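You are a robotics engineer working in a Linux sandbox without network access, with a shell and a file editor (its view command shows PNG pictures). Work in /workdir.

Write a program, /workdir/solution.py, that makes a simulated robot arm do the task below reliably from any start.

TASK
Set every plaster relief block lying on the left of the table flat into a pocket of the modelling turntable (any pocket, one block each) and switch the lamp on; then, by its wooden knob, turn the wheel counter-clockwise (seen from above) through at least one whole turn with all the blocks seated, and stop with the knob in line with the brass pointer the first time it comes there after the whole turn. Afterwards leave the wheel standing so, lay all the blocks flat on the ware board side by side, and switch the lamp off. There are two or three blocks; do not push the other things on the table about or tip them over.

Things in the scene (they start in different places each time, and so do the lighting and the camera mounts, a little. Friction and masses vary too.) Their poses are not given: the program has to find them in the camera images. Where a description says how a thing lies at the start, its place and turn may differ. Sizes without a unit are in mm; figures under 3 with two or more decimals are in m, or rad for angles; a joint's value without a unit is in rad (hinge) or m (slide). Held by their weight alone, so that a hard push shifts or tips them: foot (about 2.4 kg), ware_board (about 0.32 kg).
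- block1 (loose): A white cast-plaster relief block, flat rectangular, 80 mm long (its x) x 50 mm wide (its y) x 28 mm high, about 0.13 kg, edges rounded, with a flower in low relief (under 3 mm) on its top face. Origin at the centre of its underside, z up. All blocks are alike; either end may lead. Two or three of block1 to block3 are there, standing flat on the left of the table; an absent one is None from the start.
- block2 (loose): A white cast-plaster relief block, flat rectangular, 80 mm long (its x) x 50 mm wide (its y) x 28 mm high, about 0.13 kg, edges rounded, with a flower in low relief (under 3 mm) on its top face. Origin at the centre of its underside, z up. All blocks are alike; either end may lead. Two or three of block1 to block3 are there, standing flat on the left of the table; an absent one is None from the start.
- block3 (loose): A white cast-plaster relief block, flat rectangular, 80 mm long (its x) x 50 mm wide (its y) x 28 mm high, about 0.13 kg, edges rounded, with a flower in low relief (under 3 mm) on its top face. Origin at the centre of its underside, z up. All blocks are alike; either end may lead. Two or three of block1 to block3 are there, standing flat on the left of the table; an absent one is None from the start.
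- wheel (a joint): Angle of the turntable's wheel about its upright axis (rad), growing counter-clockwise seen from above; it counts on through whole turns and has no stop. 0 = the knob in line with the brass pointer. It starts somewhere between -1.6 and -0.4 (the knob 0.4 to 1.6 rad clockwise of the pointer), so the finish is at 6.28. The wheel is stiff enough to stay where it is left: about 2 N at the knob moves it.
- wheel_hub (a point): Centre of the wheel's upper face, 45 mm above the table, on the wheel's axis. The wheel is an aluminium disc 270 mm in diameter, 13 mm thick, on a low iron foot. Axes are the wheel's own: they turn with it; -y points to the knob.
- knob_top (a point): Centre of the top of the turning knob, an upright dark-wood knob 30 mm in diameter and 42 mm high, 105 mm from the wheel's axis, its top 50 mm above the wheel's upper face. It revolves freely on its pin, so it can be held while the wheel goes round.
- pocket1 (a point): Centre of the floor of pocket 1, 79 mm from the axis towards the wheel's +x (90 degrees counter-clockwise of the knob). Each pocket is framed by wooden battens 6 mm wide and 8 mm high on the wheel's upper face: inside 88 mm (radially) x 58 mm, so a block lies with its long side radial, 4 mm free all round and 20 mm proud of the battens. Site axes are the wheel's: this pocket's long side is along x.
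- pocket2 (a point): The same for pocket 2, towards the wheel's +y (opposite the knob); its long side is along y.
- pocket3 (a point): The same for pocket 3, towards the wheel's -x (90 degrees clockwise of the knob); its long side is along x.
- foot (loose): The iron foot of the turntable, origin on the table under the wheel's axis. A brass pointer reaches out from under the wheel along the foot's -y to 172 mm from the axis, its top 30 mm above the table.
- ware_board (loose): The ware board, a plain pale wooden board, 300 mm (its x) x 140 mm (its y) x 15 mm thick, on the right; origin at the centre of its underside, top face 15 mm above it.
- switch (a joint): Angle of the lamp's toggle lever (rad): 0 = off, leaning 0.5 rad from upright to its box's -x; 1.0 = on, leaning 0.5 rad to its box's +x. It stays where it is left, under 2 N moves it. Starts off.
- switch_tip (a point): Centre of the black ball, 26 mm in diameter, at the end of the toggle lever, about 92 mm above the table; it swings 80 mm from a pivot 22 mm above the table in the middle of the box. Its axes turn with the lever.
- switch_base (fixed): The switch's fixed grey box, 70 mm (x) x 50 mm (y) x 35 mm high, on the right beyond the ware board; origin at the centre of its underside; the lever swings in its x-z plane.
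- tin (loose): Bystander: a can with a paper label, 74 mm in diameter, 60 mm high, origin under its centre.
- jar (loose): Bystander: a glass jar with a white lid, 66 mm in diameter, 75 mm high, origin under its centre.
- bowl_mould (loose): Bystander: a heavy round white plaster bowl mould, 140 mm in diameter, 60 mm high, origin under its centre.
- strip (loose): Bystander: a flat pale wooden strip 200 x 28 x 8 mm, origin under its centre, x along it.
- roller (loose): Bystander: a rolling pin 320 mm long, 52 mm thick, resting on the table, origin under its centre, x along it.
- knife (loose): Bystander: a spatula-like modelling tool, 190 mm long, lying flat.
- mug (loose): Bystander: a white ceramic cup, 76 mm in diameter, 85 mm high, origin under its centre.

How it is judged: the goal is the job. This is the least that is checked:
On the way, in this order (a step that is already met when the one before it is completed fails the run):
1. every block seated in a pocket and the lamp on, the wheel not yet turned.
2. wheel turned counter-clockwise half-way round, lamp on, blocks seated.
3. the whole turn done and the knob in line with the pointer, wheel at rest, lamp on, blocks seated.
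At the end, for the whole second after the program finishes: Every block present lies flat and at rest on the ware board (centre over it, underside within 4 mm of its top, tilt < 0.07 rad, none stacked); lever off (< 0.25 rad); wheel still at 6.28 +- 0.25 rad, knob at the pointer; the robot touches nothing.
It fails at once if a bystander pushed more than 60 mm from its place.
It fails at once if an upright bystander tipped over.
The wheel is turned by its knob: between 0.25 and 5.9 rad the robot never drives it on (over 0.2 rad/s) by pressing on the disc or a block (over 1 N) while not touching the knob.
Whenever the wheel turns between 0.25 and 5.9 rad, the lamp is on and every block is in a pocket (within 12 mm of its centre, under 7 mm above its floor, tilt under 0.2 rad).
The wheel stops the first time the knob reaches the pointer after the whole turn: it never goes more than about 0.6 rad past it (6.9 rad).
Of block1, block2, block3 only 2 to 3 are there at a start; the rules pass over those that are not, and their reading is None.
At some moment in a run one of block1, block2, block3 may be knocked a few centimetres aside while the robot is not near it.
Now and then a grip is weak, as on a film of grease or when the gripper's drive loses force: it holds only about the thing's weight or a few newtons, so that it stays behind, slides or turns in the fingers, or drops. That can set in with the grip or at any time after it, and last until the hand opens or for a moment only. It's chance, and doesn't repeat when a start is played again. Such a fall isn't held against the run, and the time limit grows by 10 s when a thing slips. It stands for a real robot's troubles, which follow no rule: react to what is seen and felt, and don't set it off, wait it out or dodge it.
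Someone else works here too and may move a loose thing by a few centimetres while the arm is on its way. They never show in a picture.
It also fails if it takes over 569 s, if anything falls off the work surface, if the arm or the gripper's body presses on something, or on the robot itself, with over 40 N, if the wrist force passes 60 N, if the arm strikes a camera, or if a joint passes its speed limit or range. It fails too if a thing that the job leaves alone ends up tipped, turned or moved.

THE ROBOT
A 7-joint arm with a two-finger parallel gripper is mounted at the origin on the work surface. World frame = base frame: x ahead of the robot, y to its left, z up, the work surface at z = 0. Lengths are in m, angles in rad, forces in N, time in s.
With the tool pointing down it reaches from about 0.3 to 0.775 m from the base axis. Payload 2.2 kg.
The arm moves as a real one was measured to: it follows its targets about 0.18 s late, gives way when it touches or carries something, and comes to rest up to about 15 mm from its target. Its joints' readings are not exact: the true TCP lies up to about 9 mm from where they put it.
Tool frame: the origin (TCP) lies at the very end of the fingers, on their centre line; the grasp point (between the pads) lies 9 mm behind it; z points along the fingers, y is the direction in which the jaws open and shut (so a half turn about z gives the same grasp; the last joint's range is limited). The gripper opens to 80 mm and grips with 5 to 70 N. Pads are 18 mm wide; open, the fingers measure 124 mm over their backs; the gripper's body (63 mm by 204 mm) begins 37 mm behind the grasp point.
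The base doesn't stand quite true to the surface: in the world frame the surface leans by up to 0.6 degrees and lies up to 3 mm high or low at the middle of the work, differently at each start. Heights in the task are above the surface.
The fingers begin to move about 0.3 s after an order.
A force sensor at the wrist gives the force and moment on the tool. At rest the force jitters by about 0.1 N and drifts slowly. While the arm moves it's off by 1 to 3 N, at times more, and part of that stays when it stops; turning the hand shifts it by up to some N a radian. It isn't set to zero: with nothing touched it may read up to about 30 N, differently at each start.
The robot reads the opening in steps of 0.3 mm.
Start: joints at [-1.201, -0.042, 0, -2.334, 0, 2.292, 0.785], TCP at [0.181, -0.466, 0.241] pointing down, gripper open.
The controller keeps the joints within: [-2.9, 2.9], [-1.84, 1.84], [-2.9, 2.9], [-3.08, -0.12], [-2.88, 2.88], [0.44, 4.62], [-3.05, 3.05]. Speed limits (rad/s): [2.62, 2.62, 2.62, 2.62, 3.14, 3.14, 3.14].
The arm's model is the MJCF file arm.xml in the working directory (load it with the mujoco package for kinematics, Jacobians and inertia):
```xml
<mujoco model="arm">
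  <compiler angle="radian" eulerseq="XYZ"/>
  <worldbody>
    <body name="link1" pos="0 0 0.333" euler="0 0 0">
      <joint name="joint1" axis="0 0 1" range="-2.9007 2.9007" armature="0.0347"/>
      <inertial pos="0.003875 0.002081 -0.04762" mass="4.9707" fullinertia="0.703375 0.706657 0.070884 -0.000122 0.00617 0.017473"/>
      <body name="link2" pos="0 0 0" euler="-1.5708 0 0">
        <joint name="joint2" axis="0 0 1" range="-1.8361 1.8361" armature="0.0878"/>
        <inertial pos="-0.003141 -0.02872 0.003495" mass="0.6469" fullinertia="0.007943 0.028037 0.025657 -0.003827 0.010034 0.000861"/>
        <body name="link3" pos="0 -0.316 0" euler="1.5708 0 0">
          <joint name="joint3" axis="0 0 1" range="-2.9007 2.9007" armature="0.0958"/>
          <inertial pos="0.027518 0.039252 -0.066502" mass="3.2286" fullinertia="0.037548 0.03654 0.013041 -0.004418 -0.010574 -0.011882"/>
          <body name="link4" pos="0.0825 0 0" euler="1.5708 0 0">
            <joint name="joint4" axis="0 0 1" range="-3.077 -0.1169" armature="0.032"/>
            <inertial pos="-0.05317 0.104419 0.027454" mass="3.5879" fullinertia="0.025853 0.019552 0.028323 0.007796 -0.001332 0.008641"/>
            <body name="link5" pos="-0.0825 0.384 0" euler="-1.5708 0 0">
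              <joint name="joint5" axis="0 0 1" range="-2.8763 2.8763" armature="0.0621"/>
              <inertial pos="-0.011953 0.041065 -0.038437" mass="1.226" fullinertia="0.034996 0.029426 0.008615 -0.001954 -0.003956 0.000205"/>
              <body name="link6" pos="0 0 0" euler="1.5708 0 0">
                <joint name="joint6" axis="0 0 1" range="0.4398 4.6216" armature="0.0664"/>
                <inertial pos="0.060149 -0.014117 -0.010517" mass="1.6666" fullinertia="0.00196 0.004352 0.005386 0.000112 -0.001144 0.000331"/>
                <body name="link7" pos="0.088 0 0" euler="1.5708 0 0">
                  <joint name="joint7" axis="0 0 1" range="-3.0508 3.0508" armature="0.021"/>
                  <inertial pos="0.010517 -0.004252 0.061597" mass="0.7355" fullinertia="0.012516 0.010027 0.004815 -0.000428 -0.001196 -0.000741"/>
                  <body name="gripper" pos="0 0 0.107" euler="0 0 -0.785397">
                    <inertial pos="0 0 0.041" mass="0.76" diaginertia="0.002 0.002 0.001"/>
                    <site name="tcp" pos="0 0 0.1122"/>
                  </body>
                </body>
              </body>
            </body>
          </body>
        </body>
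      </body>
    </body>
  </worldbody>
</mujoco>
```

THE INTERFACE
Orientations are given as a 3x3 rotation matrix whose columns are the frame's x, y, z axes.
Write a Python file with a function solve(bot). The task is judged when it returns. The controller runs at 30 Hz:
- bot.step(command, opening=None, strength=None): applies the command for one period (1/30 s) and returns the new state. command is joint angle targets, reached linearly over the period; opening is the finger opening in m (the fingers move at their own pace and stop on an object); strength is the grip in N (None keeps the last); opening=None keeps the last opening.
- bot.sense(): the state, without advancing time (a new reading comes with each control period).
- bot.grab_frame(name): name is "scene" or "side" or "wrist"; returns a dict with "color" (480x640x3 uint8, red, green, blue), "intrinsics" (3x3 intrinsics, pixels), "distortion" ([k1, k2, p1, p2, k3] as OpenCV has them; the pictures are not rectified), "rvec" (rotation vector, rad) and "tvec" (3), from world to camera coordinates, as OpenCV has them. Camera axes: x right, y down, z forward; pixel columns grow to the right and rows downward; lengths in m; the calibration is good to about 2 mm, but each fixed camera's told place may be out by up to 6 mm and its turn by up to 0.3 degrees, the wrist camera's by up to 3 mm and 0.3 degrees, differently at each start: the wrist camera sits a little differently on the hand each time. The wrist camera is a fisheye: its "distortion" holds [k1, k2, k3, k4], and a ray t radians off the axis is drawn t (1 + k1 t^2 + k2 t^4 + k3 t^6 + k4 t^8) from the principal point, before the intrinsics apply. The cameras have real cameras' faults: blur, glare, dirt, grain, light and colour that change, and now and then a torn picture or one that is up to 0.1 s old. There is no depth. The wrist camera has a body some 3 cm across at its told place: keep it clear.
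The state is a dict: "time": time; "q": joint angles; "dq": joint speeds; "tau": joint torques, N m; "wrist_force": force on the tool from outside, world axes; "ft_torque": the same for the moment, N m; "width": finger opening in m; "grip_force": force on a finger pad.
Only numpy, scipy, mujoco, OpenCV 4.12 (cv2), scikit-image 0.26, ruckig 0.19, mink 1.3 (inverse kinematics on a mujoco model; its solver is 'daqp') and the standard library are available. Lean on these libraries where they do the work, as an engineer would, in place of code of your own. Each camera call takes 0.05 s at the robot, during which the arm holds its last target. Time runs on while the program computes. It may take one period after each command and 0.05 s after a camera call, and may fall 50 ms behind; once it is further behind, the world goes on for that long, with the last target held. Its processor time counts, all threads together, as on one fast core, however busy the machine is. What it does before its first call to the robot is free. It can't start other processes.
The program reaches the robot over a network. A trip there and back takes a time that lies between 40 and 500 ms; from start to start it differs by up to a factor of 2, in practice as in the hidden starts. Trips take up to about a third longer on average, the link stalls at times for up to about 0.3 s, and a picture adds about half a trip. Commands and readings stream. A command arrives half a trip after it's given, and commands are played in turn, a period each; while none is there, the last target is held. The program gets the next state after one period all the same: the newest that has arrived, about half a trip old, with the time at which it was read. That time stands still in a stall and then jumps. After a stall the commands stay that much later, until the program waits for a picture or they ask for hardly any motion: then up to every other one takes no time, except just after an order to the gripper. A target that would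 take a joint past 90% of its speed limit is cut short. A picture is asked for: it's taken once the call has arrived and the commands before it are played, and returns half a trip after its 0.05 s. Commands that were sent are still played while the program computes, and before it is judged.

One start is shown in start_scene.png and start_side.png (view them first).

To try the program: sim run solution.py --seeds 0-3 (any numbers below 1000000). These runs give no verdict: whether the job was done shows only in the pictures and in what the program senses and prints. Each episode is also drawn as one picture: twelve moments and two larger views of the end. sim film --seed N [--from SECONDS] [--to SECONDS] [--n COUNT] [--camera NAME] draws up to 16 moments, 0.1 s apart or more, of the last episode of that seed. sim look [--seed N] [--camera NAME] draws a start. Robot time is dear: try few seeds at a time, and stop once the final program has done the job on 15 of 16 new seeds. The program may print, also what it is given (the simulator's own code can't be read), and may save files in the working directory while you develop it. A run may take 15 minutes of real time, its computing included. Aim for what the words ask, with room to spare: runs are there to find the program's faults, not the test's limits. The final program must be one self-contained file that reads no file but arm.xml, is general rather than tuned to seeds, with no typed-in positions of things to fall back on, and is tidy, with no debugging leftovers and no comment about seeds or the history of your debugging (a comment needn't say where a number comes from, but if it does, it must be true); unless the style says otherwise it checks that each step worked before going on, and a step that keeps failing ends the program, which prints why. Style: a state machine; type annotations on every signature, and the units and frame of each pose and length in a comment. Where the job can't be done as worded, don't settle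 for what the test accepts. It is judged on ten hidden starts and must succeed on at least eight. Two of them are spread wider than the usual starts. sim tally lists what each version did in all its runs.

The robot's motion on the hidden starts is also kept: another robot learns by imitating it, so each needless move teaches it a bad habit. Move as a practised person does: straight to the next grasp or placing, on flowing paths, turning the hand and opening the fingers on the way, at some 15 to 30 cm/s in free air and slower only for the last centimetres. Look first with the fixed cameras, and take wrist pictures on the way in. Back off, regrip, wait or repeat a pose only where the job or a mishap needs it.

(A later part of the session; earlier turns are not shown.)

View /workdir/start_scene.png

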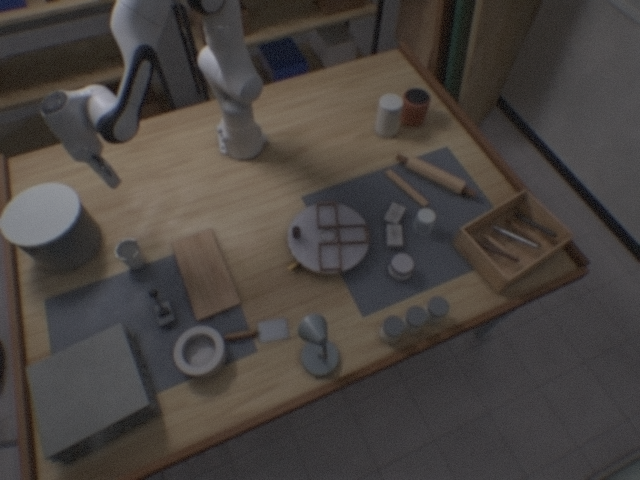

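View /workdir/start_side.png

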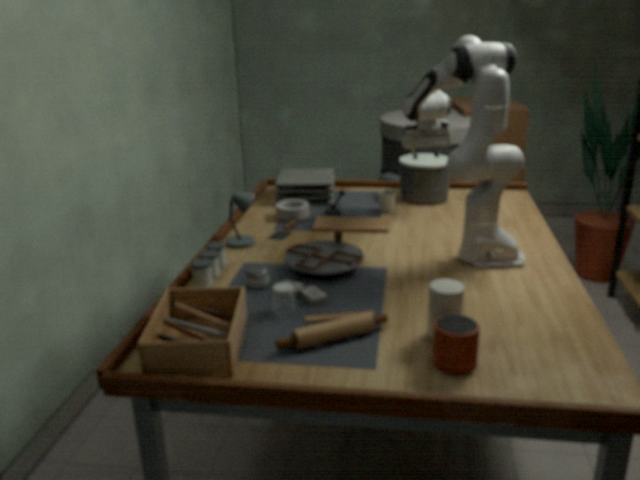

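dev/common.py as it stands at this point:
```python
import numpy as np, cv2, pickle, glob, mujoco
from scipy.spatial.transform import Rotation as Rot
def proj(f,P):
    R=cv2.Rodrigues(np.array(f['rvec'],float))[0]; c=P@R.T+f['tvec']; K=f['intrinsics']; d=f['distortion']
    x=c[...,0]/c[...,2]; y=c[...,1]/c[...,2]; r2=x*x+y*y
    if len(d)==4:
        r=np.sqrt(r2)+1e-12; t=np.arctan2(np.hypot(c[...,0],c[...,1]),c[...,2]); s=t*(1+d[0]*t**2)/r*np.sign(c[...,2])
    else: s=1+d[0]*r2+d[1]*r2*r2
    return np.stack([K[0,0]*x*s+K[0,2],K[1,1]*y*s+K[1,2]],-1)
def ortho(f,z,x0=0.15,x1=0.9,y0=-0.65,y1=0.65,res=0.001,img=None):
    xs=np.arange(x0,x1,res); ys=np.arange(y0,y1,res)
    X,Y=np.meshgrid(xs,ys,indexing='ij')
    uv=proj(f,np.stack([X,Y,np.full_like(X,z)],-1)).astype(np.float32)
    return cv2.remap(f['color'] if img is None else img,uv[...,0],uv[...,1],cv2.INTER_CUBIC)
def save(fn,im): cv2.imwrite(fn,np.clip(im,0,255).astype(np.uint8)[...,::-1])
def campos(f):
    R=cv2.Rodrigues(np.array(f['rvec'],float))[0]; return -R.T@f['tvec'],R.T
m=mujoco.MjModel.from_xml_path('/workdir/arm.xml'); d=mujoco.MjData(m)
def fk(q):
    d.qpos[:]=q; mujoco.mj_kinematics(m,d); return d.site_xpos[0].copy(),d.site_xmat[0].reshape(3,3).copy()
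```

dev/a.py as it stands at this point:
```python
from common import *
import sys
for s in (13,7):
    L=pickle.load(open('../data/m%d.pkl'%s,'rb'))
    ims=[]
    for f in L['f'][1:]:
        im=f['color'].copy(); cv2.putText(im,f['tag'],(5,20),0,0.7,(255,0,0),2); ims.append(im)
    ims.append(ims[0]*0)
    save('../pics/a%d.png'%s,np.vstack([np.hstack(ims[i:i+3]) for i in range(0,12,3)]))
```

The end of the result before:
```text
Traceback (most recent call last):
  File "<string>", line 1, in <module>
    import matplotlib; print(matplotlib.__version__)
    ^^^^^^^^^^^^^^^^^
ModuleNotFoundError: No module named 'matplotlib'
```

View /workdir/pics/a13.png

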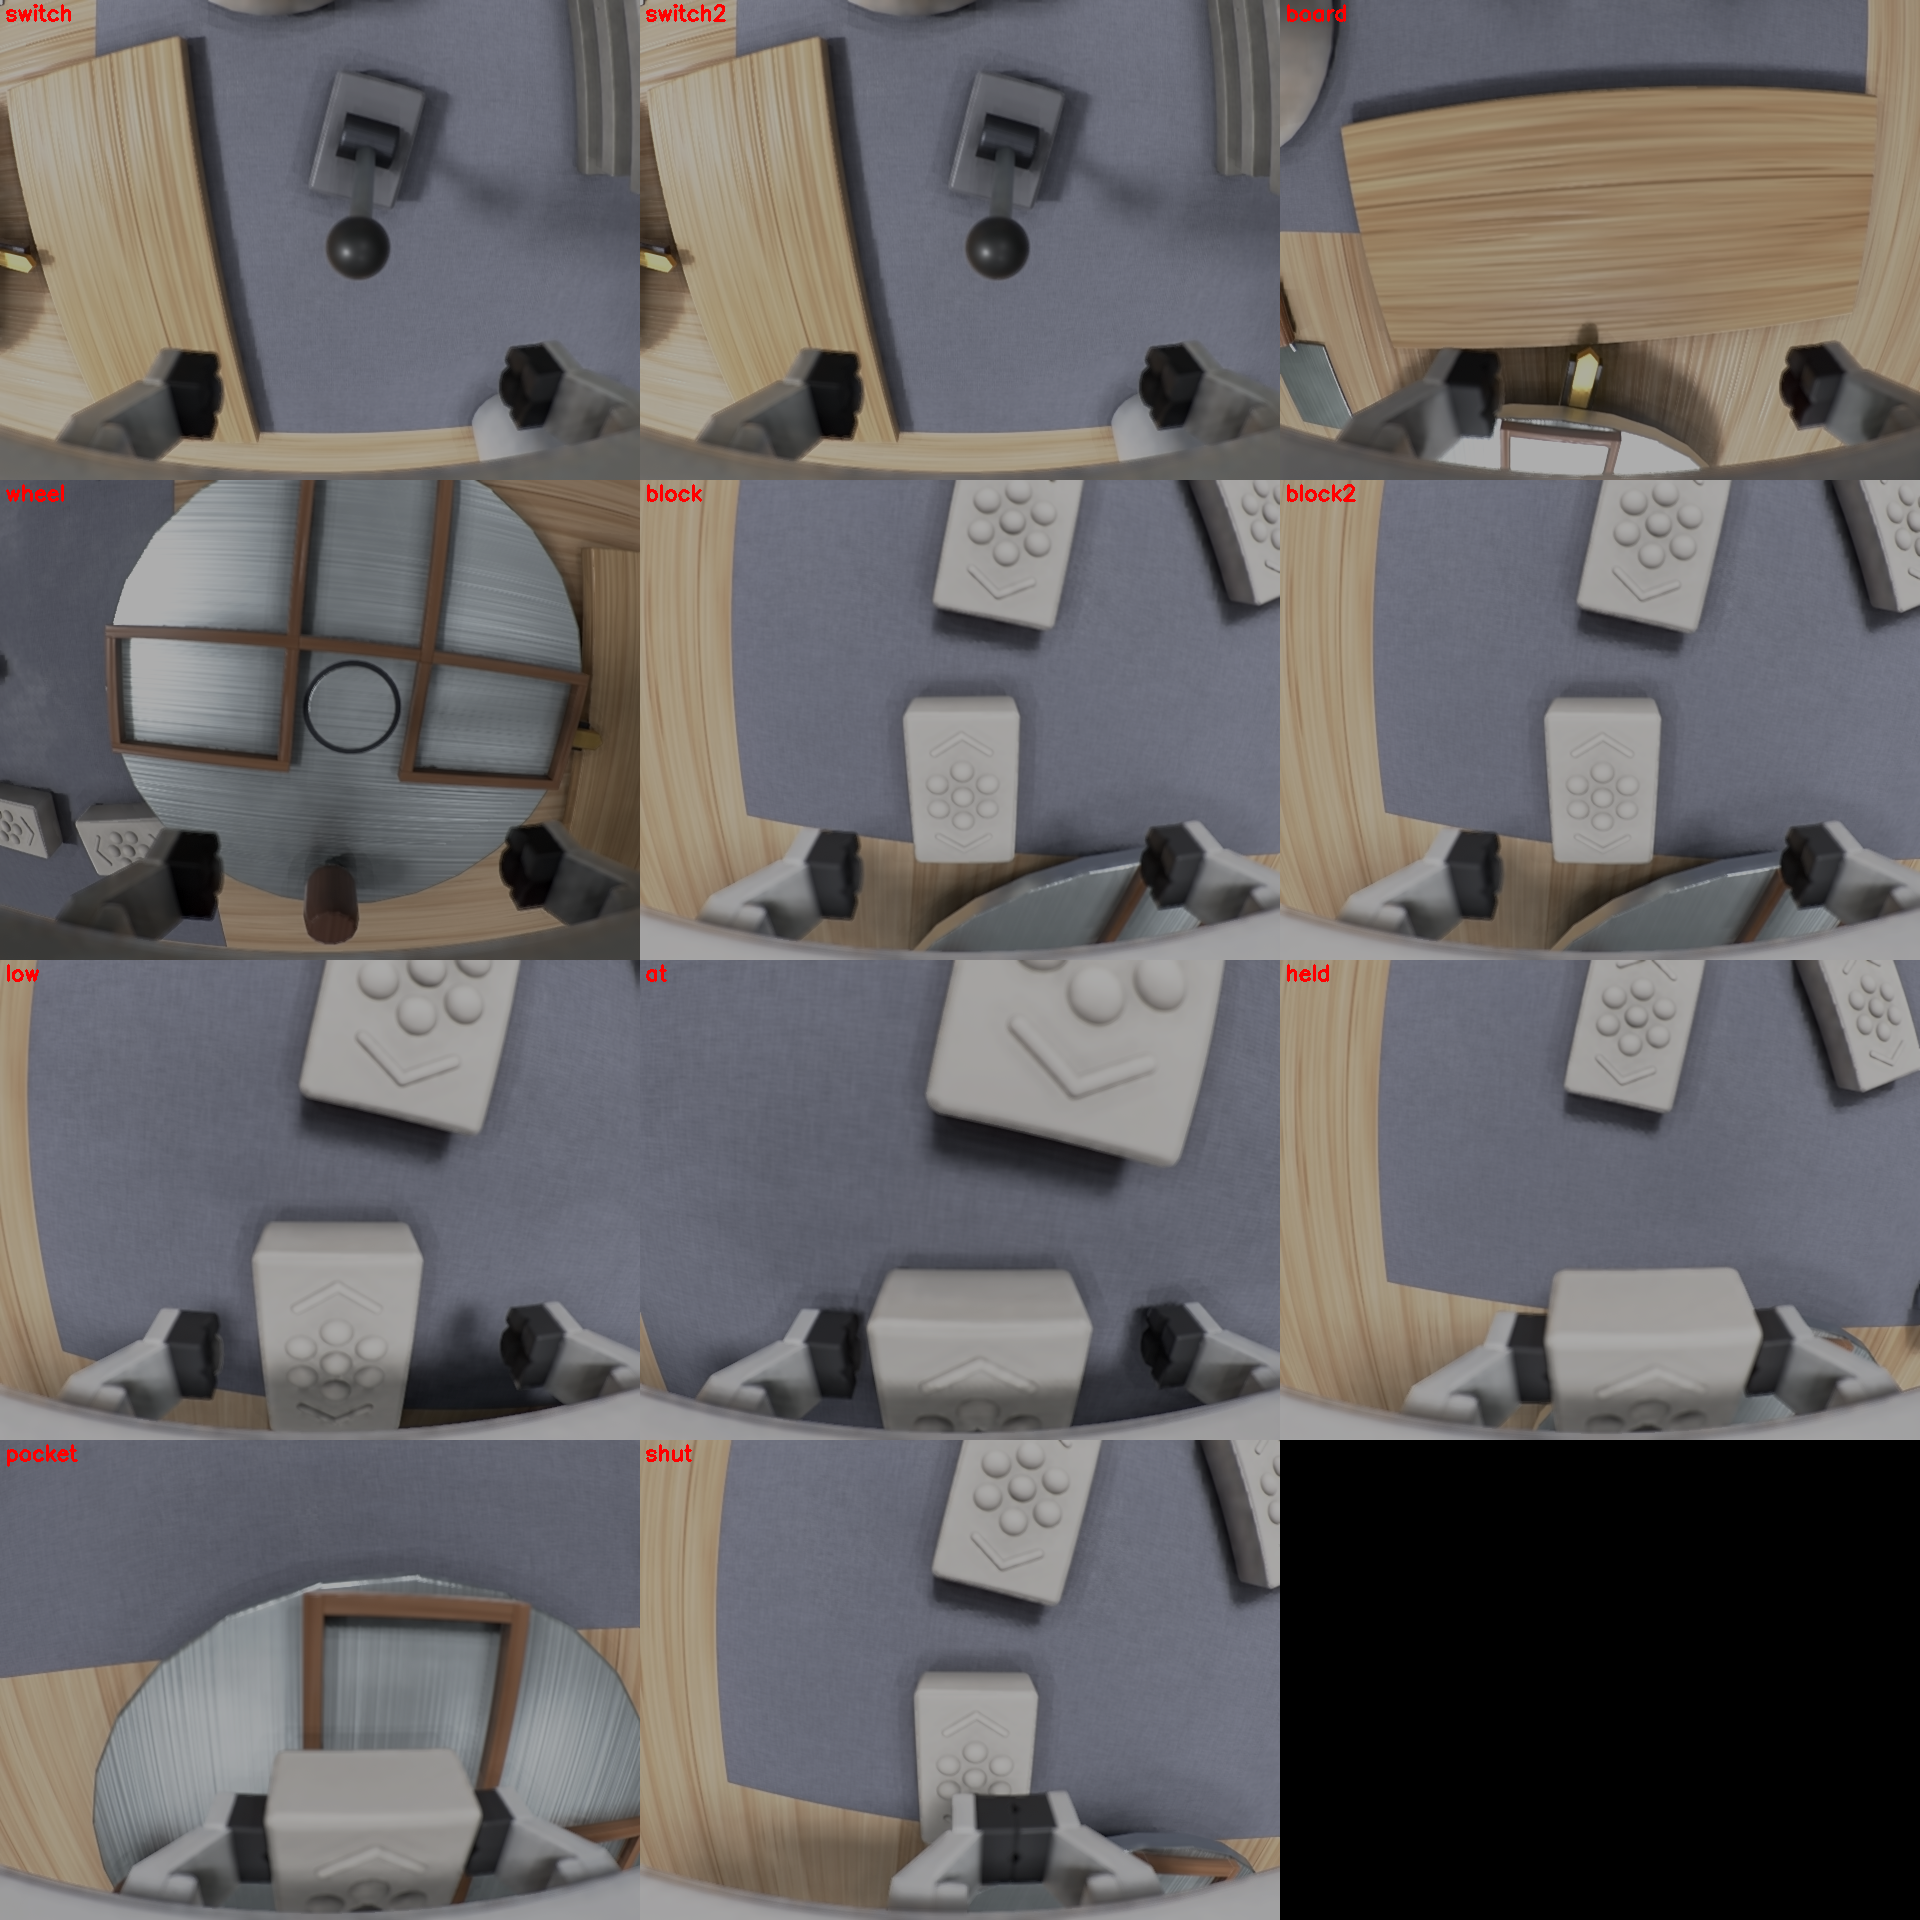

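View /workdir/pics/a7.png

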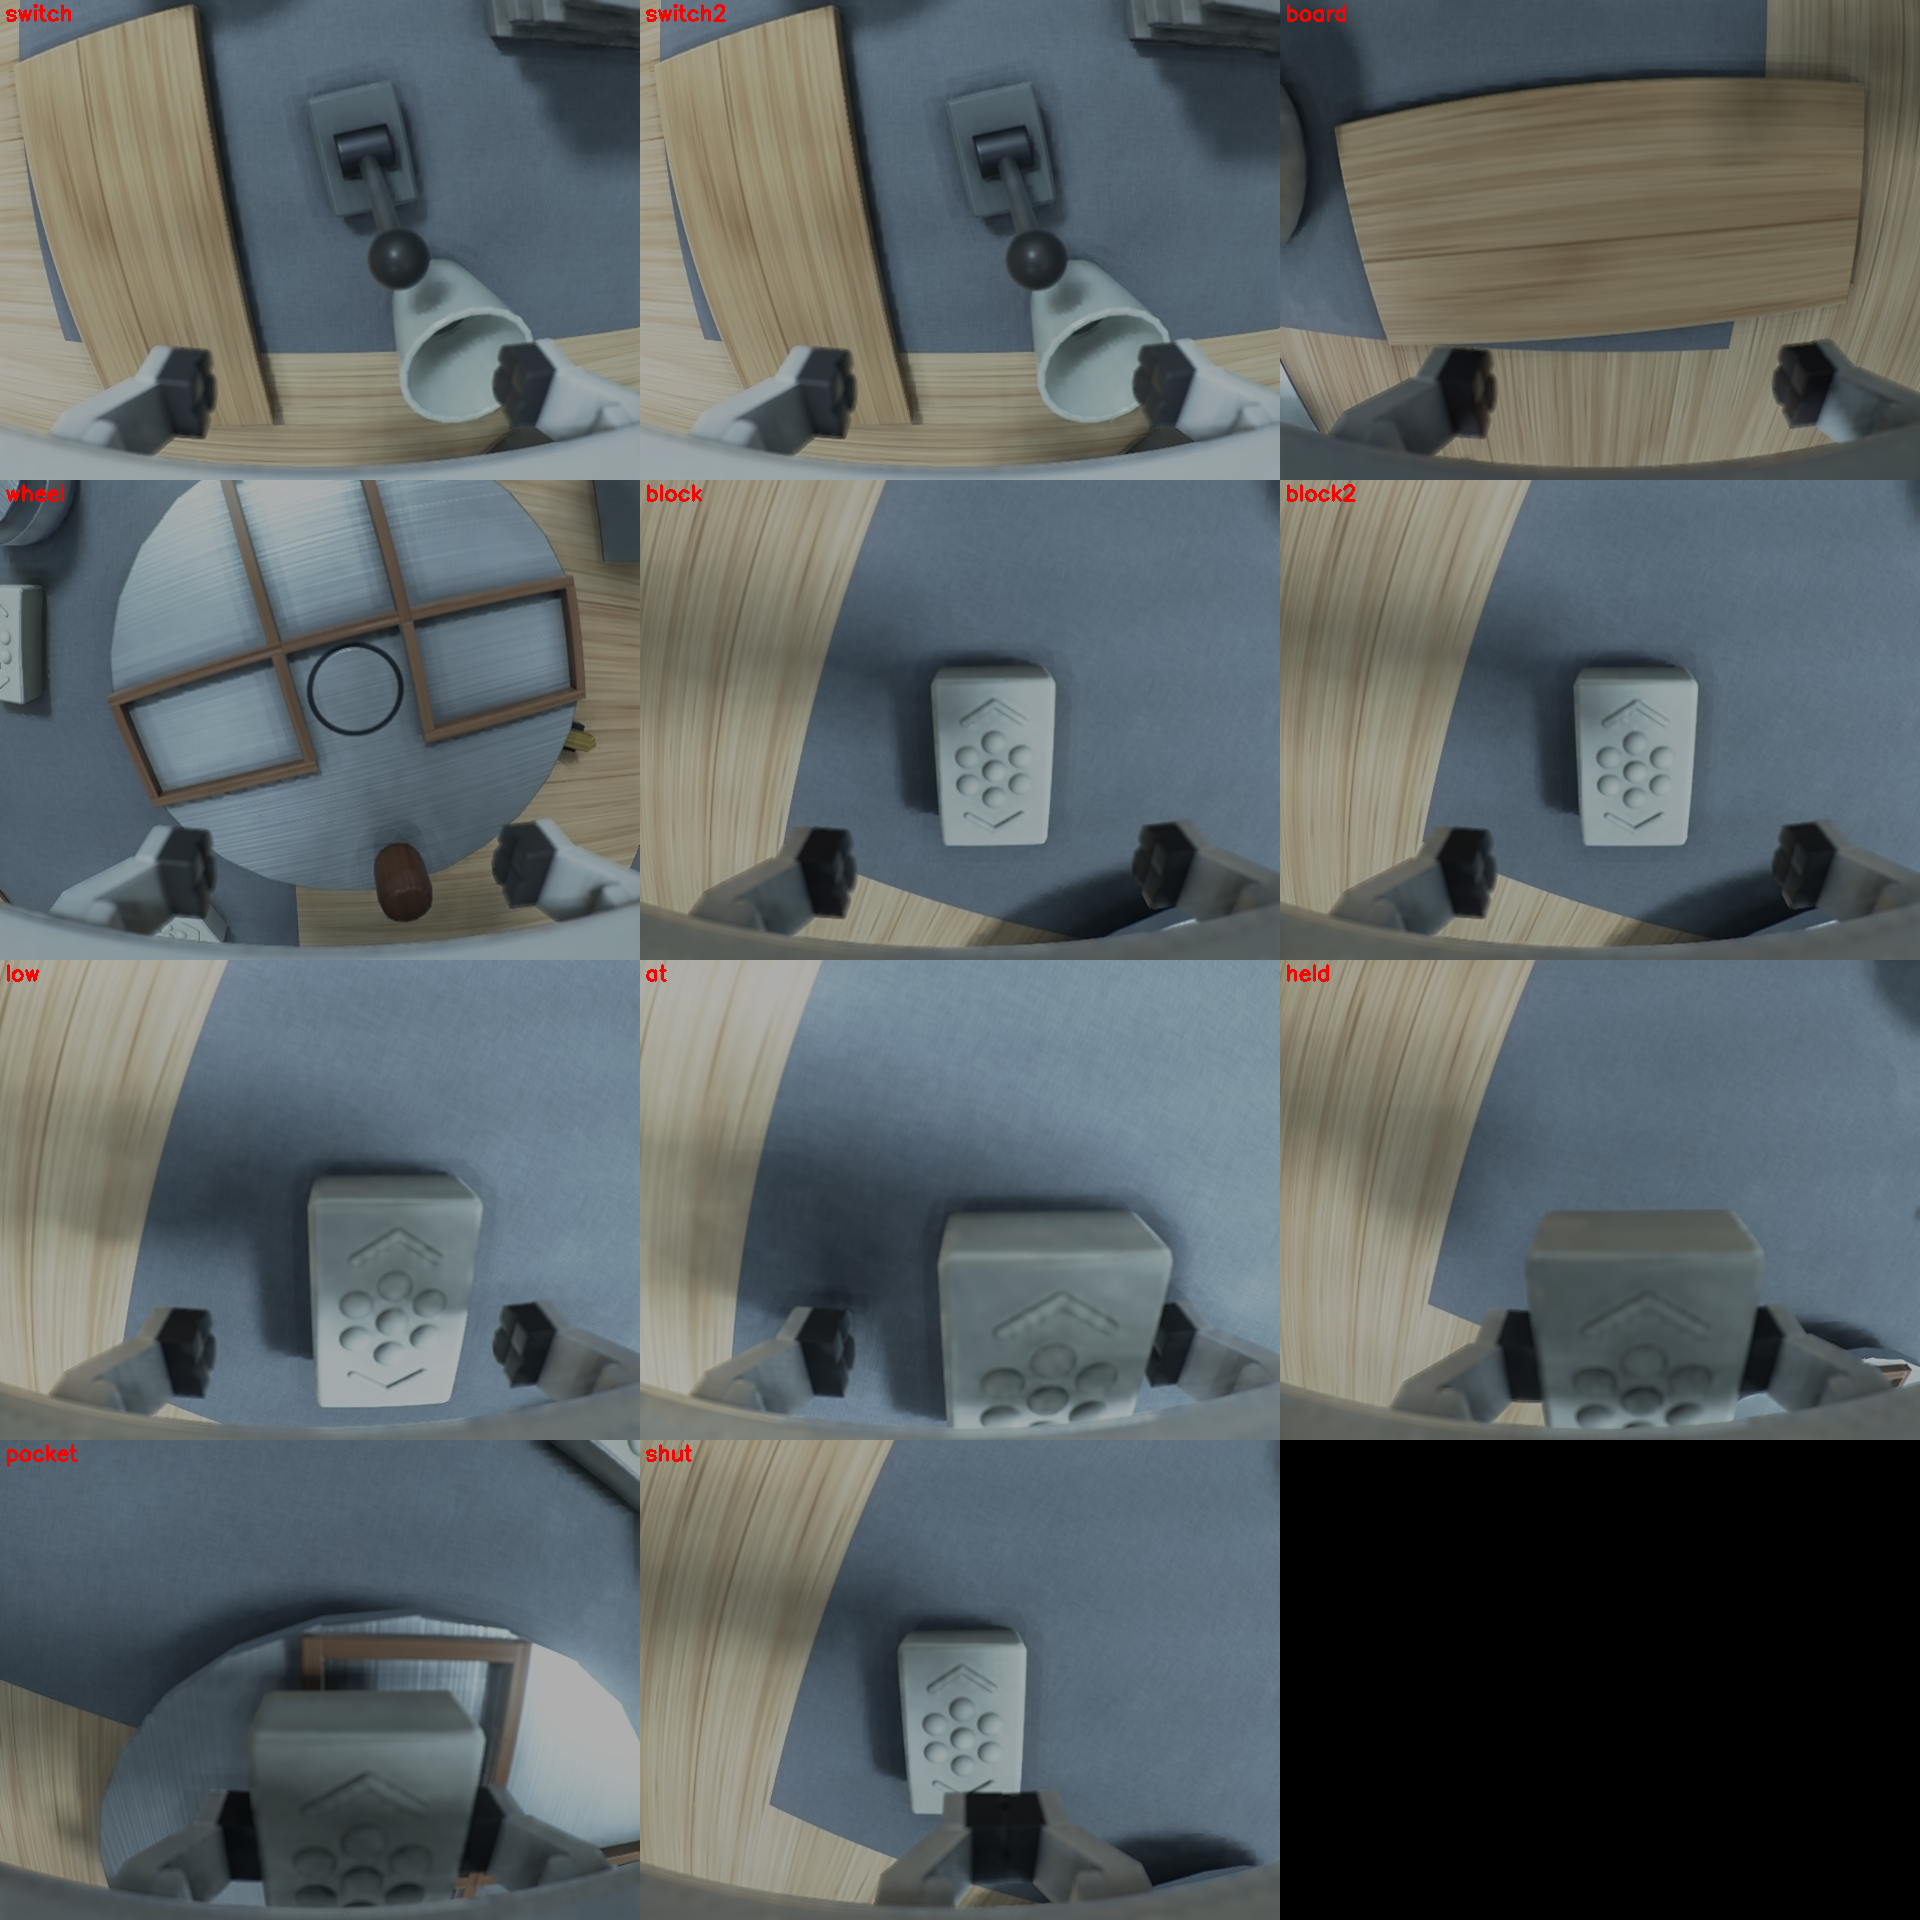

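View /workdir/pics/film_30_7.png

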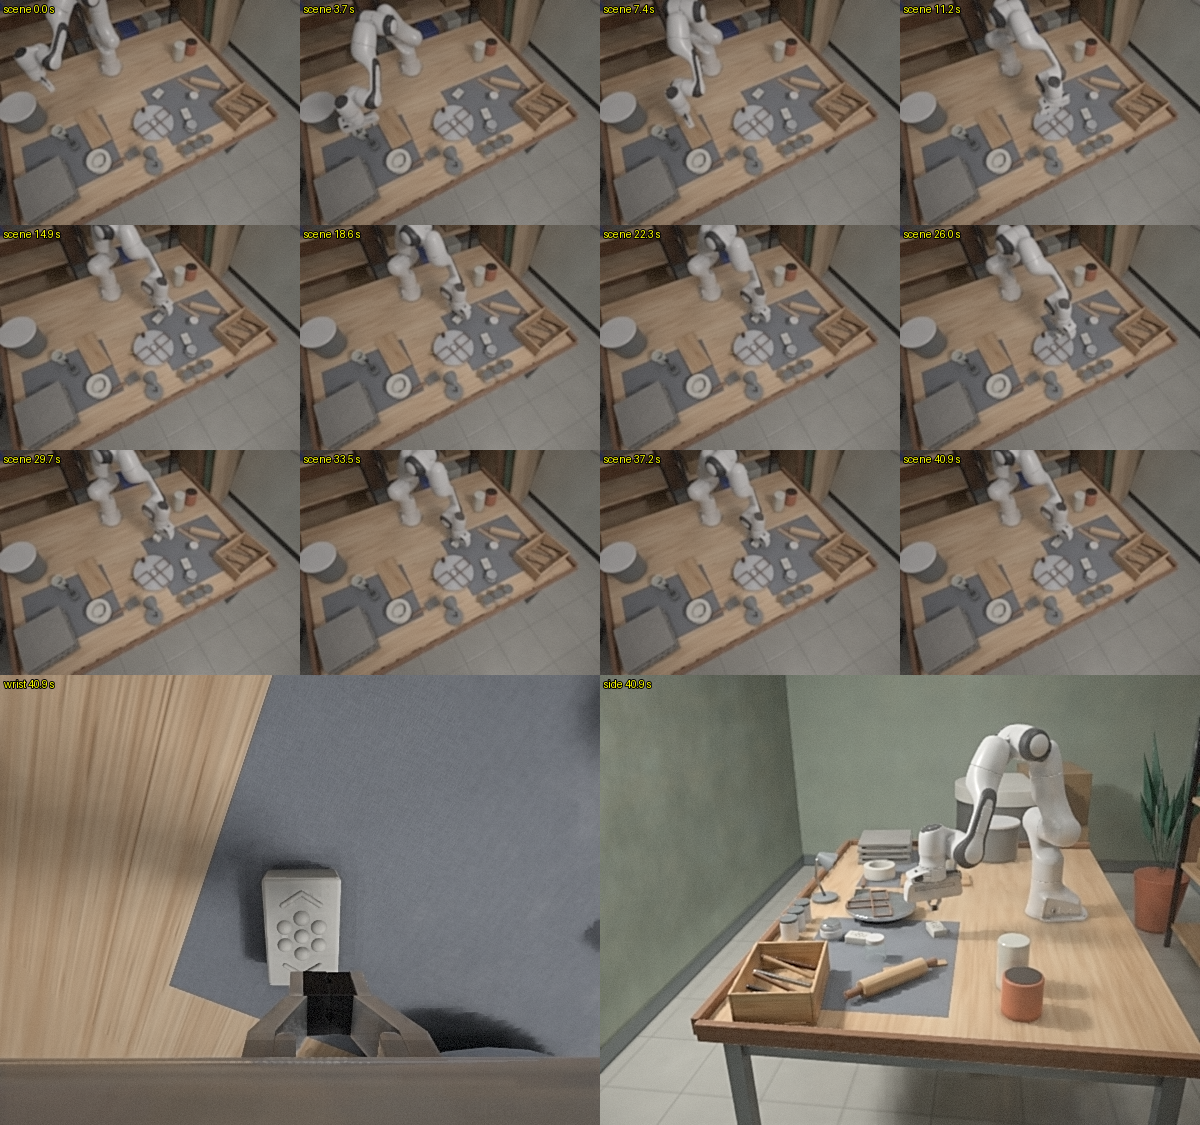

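```bash
cd /workdir/dev; cat >> common.py <<'E'
def plot(fn,panels,w=1800,h=260):
    cols=[(220,0,0),(0,160,0),(0,0,220),(200,150,0),(160,0,160),(0,160,160),(0,0,0)]; out=[]
    for name,x,Y in panels:
        im=np.full((h,w,3),255,np.uint8); Y=np.array(Y,float).reshape(len(x),-1); x=np.array(x,float); lo,hi=np.nanmin(Y),np.nanmax(Y); hi+=1e-9
        X=(60+(x-x.min())/(np.ptp(x))*(w-70)).astype(int)
        for v in np.linspace(lo,hi,5):
            y=int(h-20-(v-lo)/(hi-lo)*(h-40)); cv2.line(im,(60,y),(w,y),(225,225,225)); cv2.putText(im,'%.3g'%v,(0,y),0,0.45,(0,0,0))
        if lo<0<hi: y=int(h-20-(0-lo)/(hi-lo)*(h-40)); cv2.line(im,(60,y),(w,y),(120,120,120))
        for v in np.linspace(x.min(),x.max(),16): cv2.putText(im,'%.1f'%v,(int(50+(v-x.min())/np.ptp(x)*(w-70)),h-4),0,0.45,(0,0,0))
        for j in range(Y.shape[1]): cv2.polylines(im,[np.c_[X,(h-20-(Y[:,j]-lo)/(hi-lo)*(h-40)).astype(int)].astype(np.int32)],False,cols[j%7],1,cv2.LINE_AA)
        cv2.putText(im,name,(70,14),0,0.55,(0,0,0)); out.append(im)
    save(fn,np.vstack(out))
E
cat > a.py <<'E'
from common import *
np.set_printoptions(precision=2,suppress=True,linewidth=200)
for s in (13,7):
    L=pickle.load(open('../data/m%d.pkl'%s,'rb')); log=L['log']
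    qc=np.array([l[0] for l in log]); x=np.array([l[1] for l in log]); q=np.array([l[2]['q'] for l in log]); t=np.array([l[2]['time'] for l in log])
    F=np.array([l[2]['wrist_force'] for l in log]); p=np.array([fk(a)[0] for a in q]); k=np.arange(len(t))
    for f in L['f'][1:]:
        i=f['k']-1; pp,R=fk(f['s']['q']); c,Rc=campos(f)
        print(f['tag'],i,'dt',round(f['s']['time']-t[i],2),'err',1e3*(pp-x[i,:3]),'qerr',1e3*(f['s']['q']-qc[i]),'camrel',1e3*R.T@(c-pp),f['s']['width'],round(f['s']['grip_force'],1))
    plot('../pics/a%d.png'%s,[('x cmd / meas',k,np.c_[x[:,:3],p]),('perr mm (lag 16)',k,1e3*(p-np.roll(x[:,:3],16,0)).clip(-.02,.02)),('qerr',k,1e3*(q-np.roll(qc,16,0)).clip(-.03,.03)),('F',k,F-F[0]),('w, g',k,[[l[2]['width']*1e3,l[2]['grip_force']] for l in log]),('dt',k,np.r_[0,np.diff(t)].clip(0,.2))])
E
python a.py
```

View /workdir/pics/a13.png

View /workdir/pics/a7.png

```text
switch 74 dt 0.59 err [-3.12  5.14 -3.87] qerr [ -0.13 -14.92   3.7  -38.02  -0.03  31.8   24.93] camrel [ 70.28 -11.88 -92.08] 0.080388 0.0
switch2 74 dt 1.14 err [-3.12  5.13 -3.85] qerr [ -0.14 -14.93   3.69 -37.98  -0.01  31.75  24.77] camrel [ 70.5  -11.8  -92.59] 0.080388 0.0
board 141 dt 0.6 err [ 1.79 -0.76 -7.44] qerr [ -3.81  26.39   3.69  22.57   0.   -16.13 -17.98] camrel [ 70.48 -11.95 -92.58] 0.080388 0.0
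wheel 208 dt 0.65 err [-1.34  2.28 -9.77] qerr [ -0.12  12.94   4.1  -14.02   0.01  33.27  25.39] camrel [ 70.52 -11.66 -92.58] 0.080388 0.0
block 271 dt 0.65 err [-0.87  1.36 -1.69] qerr [ -1.27   7.49   4.18  10.2    0.05 -17.6   26.96] camrel [ 70.02 -10.17 -92.81] 0.080388 0.0
block2 271 dt 1.2 err [-0.87  1.36 -1.69] qerr [ -1.23   7.49   4.13  10.21  -0.   -17.63  24.55] camrel [ 70.5  -11.76 -92.62] 0.080388 0.0
low 326 dt 0.57 err [-6.81 -0.9  -2.75] qerr [ -1.24  -2.36   4.16 -12.36  -0.01  -2.38  24.5 ] camrel [ 70.49 -11.76 -92.62] 0.080388 0.0
at 377 dt 0.67 err [-7.05 -0.94 -0.85] qerr [ -1.26  -7.23   4.12 -14.79   0.02  -3.85  24.43] camrel [ 70.51 -11.8  -92.59] 0.080388 0.0
held 447 dt 0.61 err [-0.12  2.4  -4.46] qerr [ 0.03 13.34  4.31  4.5   0.    5.8  23.9 ] camrel [ 71.58  -7.98 -96.23] 0.049896 25.0
pocket 501 dt 0.68 err [-8.19 -1.51 -4.57] qerr [  0.79  -3.76  -1.2  -18.9   -0.03   1.21  10.27] camrel [ 70.04 -13.67 -92.79] 0.049896 25.0
shut 835 dt 0.7 err [ 0.34  4.36 -3.7 ] qerr [ 6.5  13.53  1.28  7.17 -0.02  6.41  0.87] camrel [ 70.47 -11.79 -92.59] 0.000308 0.0
switch 59 dt 0.9 err [-1.99  5.75 -3.98] qerr [  1.07 -13.42   3.03 -35.87   0.05  31.57  25.47] camrel [ 69.85 -12.14 -91.36] 0.080388 0.0
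switch2 59 dt 1.82 err [-2.01  5.76 -4.  ] qerr [  1.07 -13.41   3.03 -35.87  -0.02  31.49  25.17] camrel [ 70.51 -11.79 -92.6 ] 0.080388 0.0
board 126 dt 0.92 err [ 1.5  -1.   -7.23] qerr [ -3.15  25.96   3.03  21.41  -0.   -15.39 -17.82] camrel [ 70.48 -11.9  -92.62] 0.080388 0.0
wheel 207 dt 0.8 err [-5.85  1.82 -3.66] qerr [ -1.29 -12.45   5.23 -33.27   0.02  30.42  25.4 ] camrel [ 70.41 -11.68 -92.55] 0.080388 0.0
block 280 dt 0.97 err [ 1.68  2.37 -7.58] qerr [ -2.87  31.21   5.24  23.71   0.03 -12.7   24.98] camrel [ 70.29 -10.08 -92.61] 0.080388 0.0
block2 280 dt 1.79 err [ 1.7   2.41 -7.51] qerr [ -2.85  31.09   5.26  23.73  -0.01 -12.74  24.25] camrel [ 70.5  -11.78 -92.59] 0.080388 0.0
low 335 dt 0.8 err [-6.64 -2.08 -1.86] qerr [ -2.87  -4.6    5.24 -12.47   0.02  -5.11  24.24] camrel [ 70.52 -11.81 -92.59] 0.080388 0.0
at 386 dt 0.83 err [-6.65 -1.93 -0.52] qerr [ -2.84  -7.56   5.23 -13.83   0.03  -5.47  24.16] camrel [ 70.51 -11.79 -92.61] 0.080388 0.0
held 456 dt 0.87 err [ 0.06  1.4  -6.12] qerr [-2.88 19.18  5.26  5.57  0.05  8.35 23.95] camrel [ 71.    -8.29 -95.55] 0.050204 24.7
pocket 521 dt 0.89 err [-8.41 -0.57 -5.99] qerr [  3.2   -1.73  -0.65 -19.16  -0.     2.43  21.83] camrel [ 70.49 -13.09 -91.37] 0.050204 24.7
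shut 859 dt 0.85 err [ 0.61  3.27 -3.9 ] qerr [  3.05  15.44   2.33   7.88   0.04   7.1  -12.64] camrel [ 70.47 -11.78 -92.6 ] 0.000308 0.0
```

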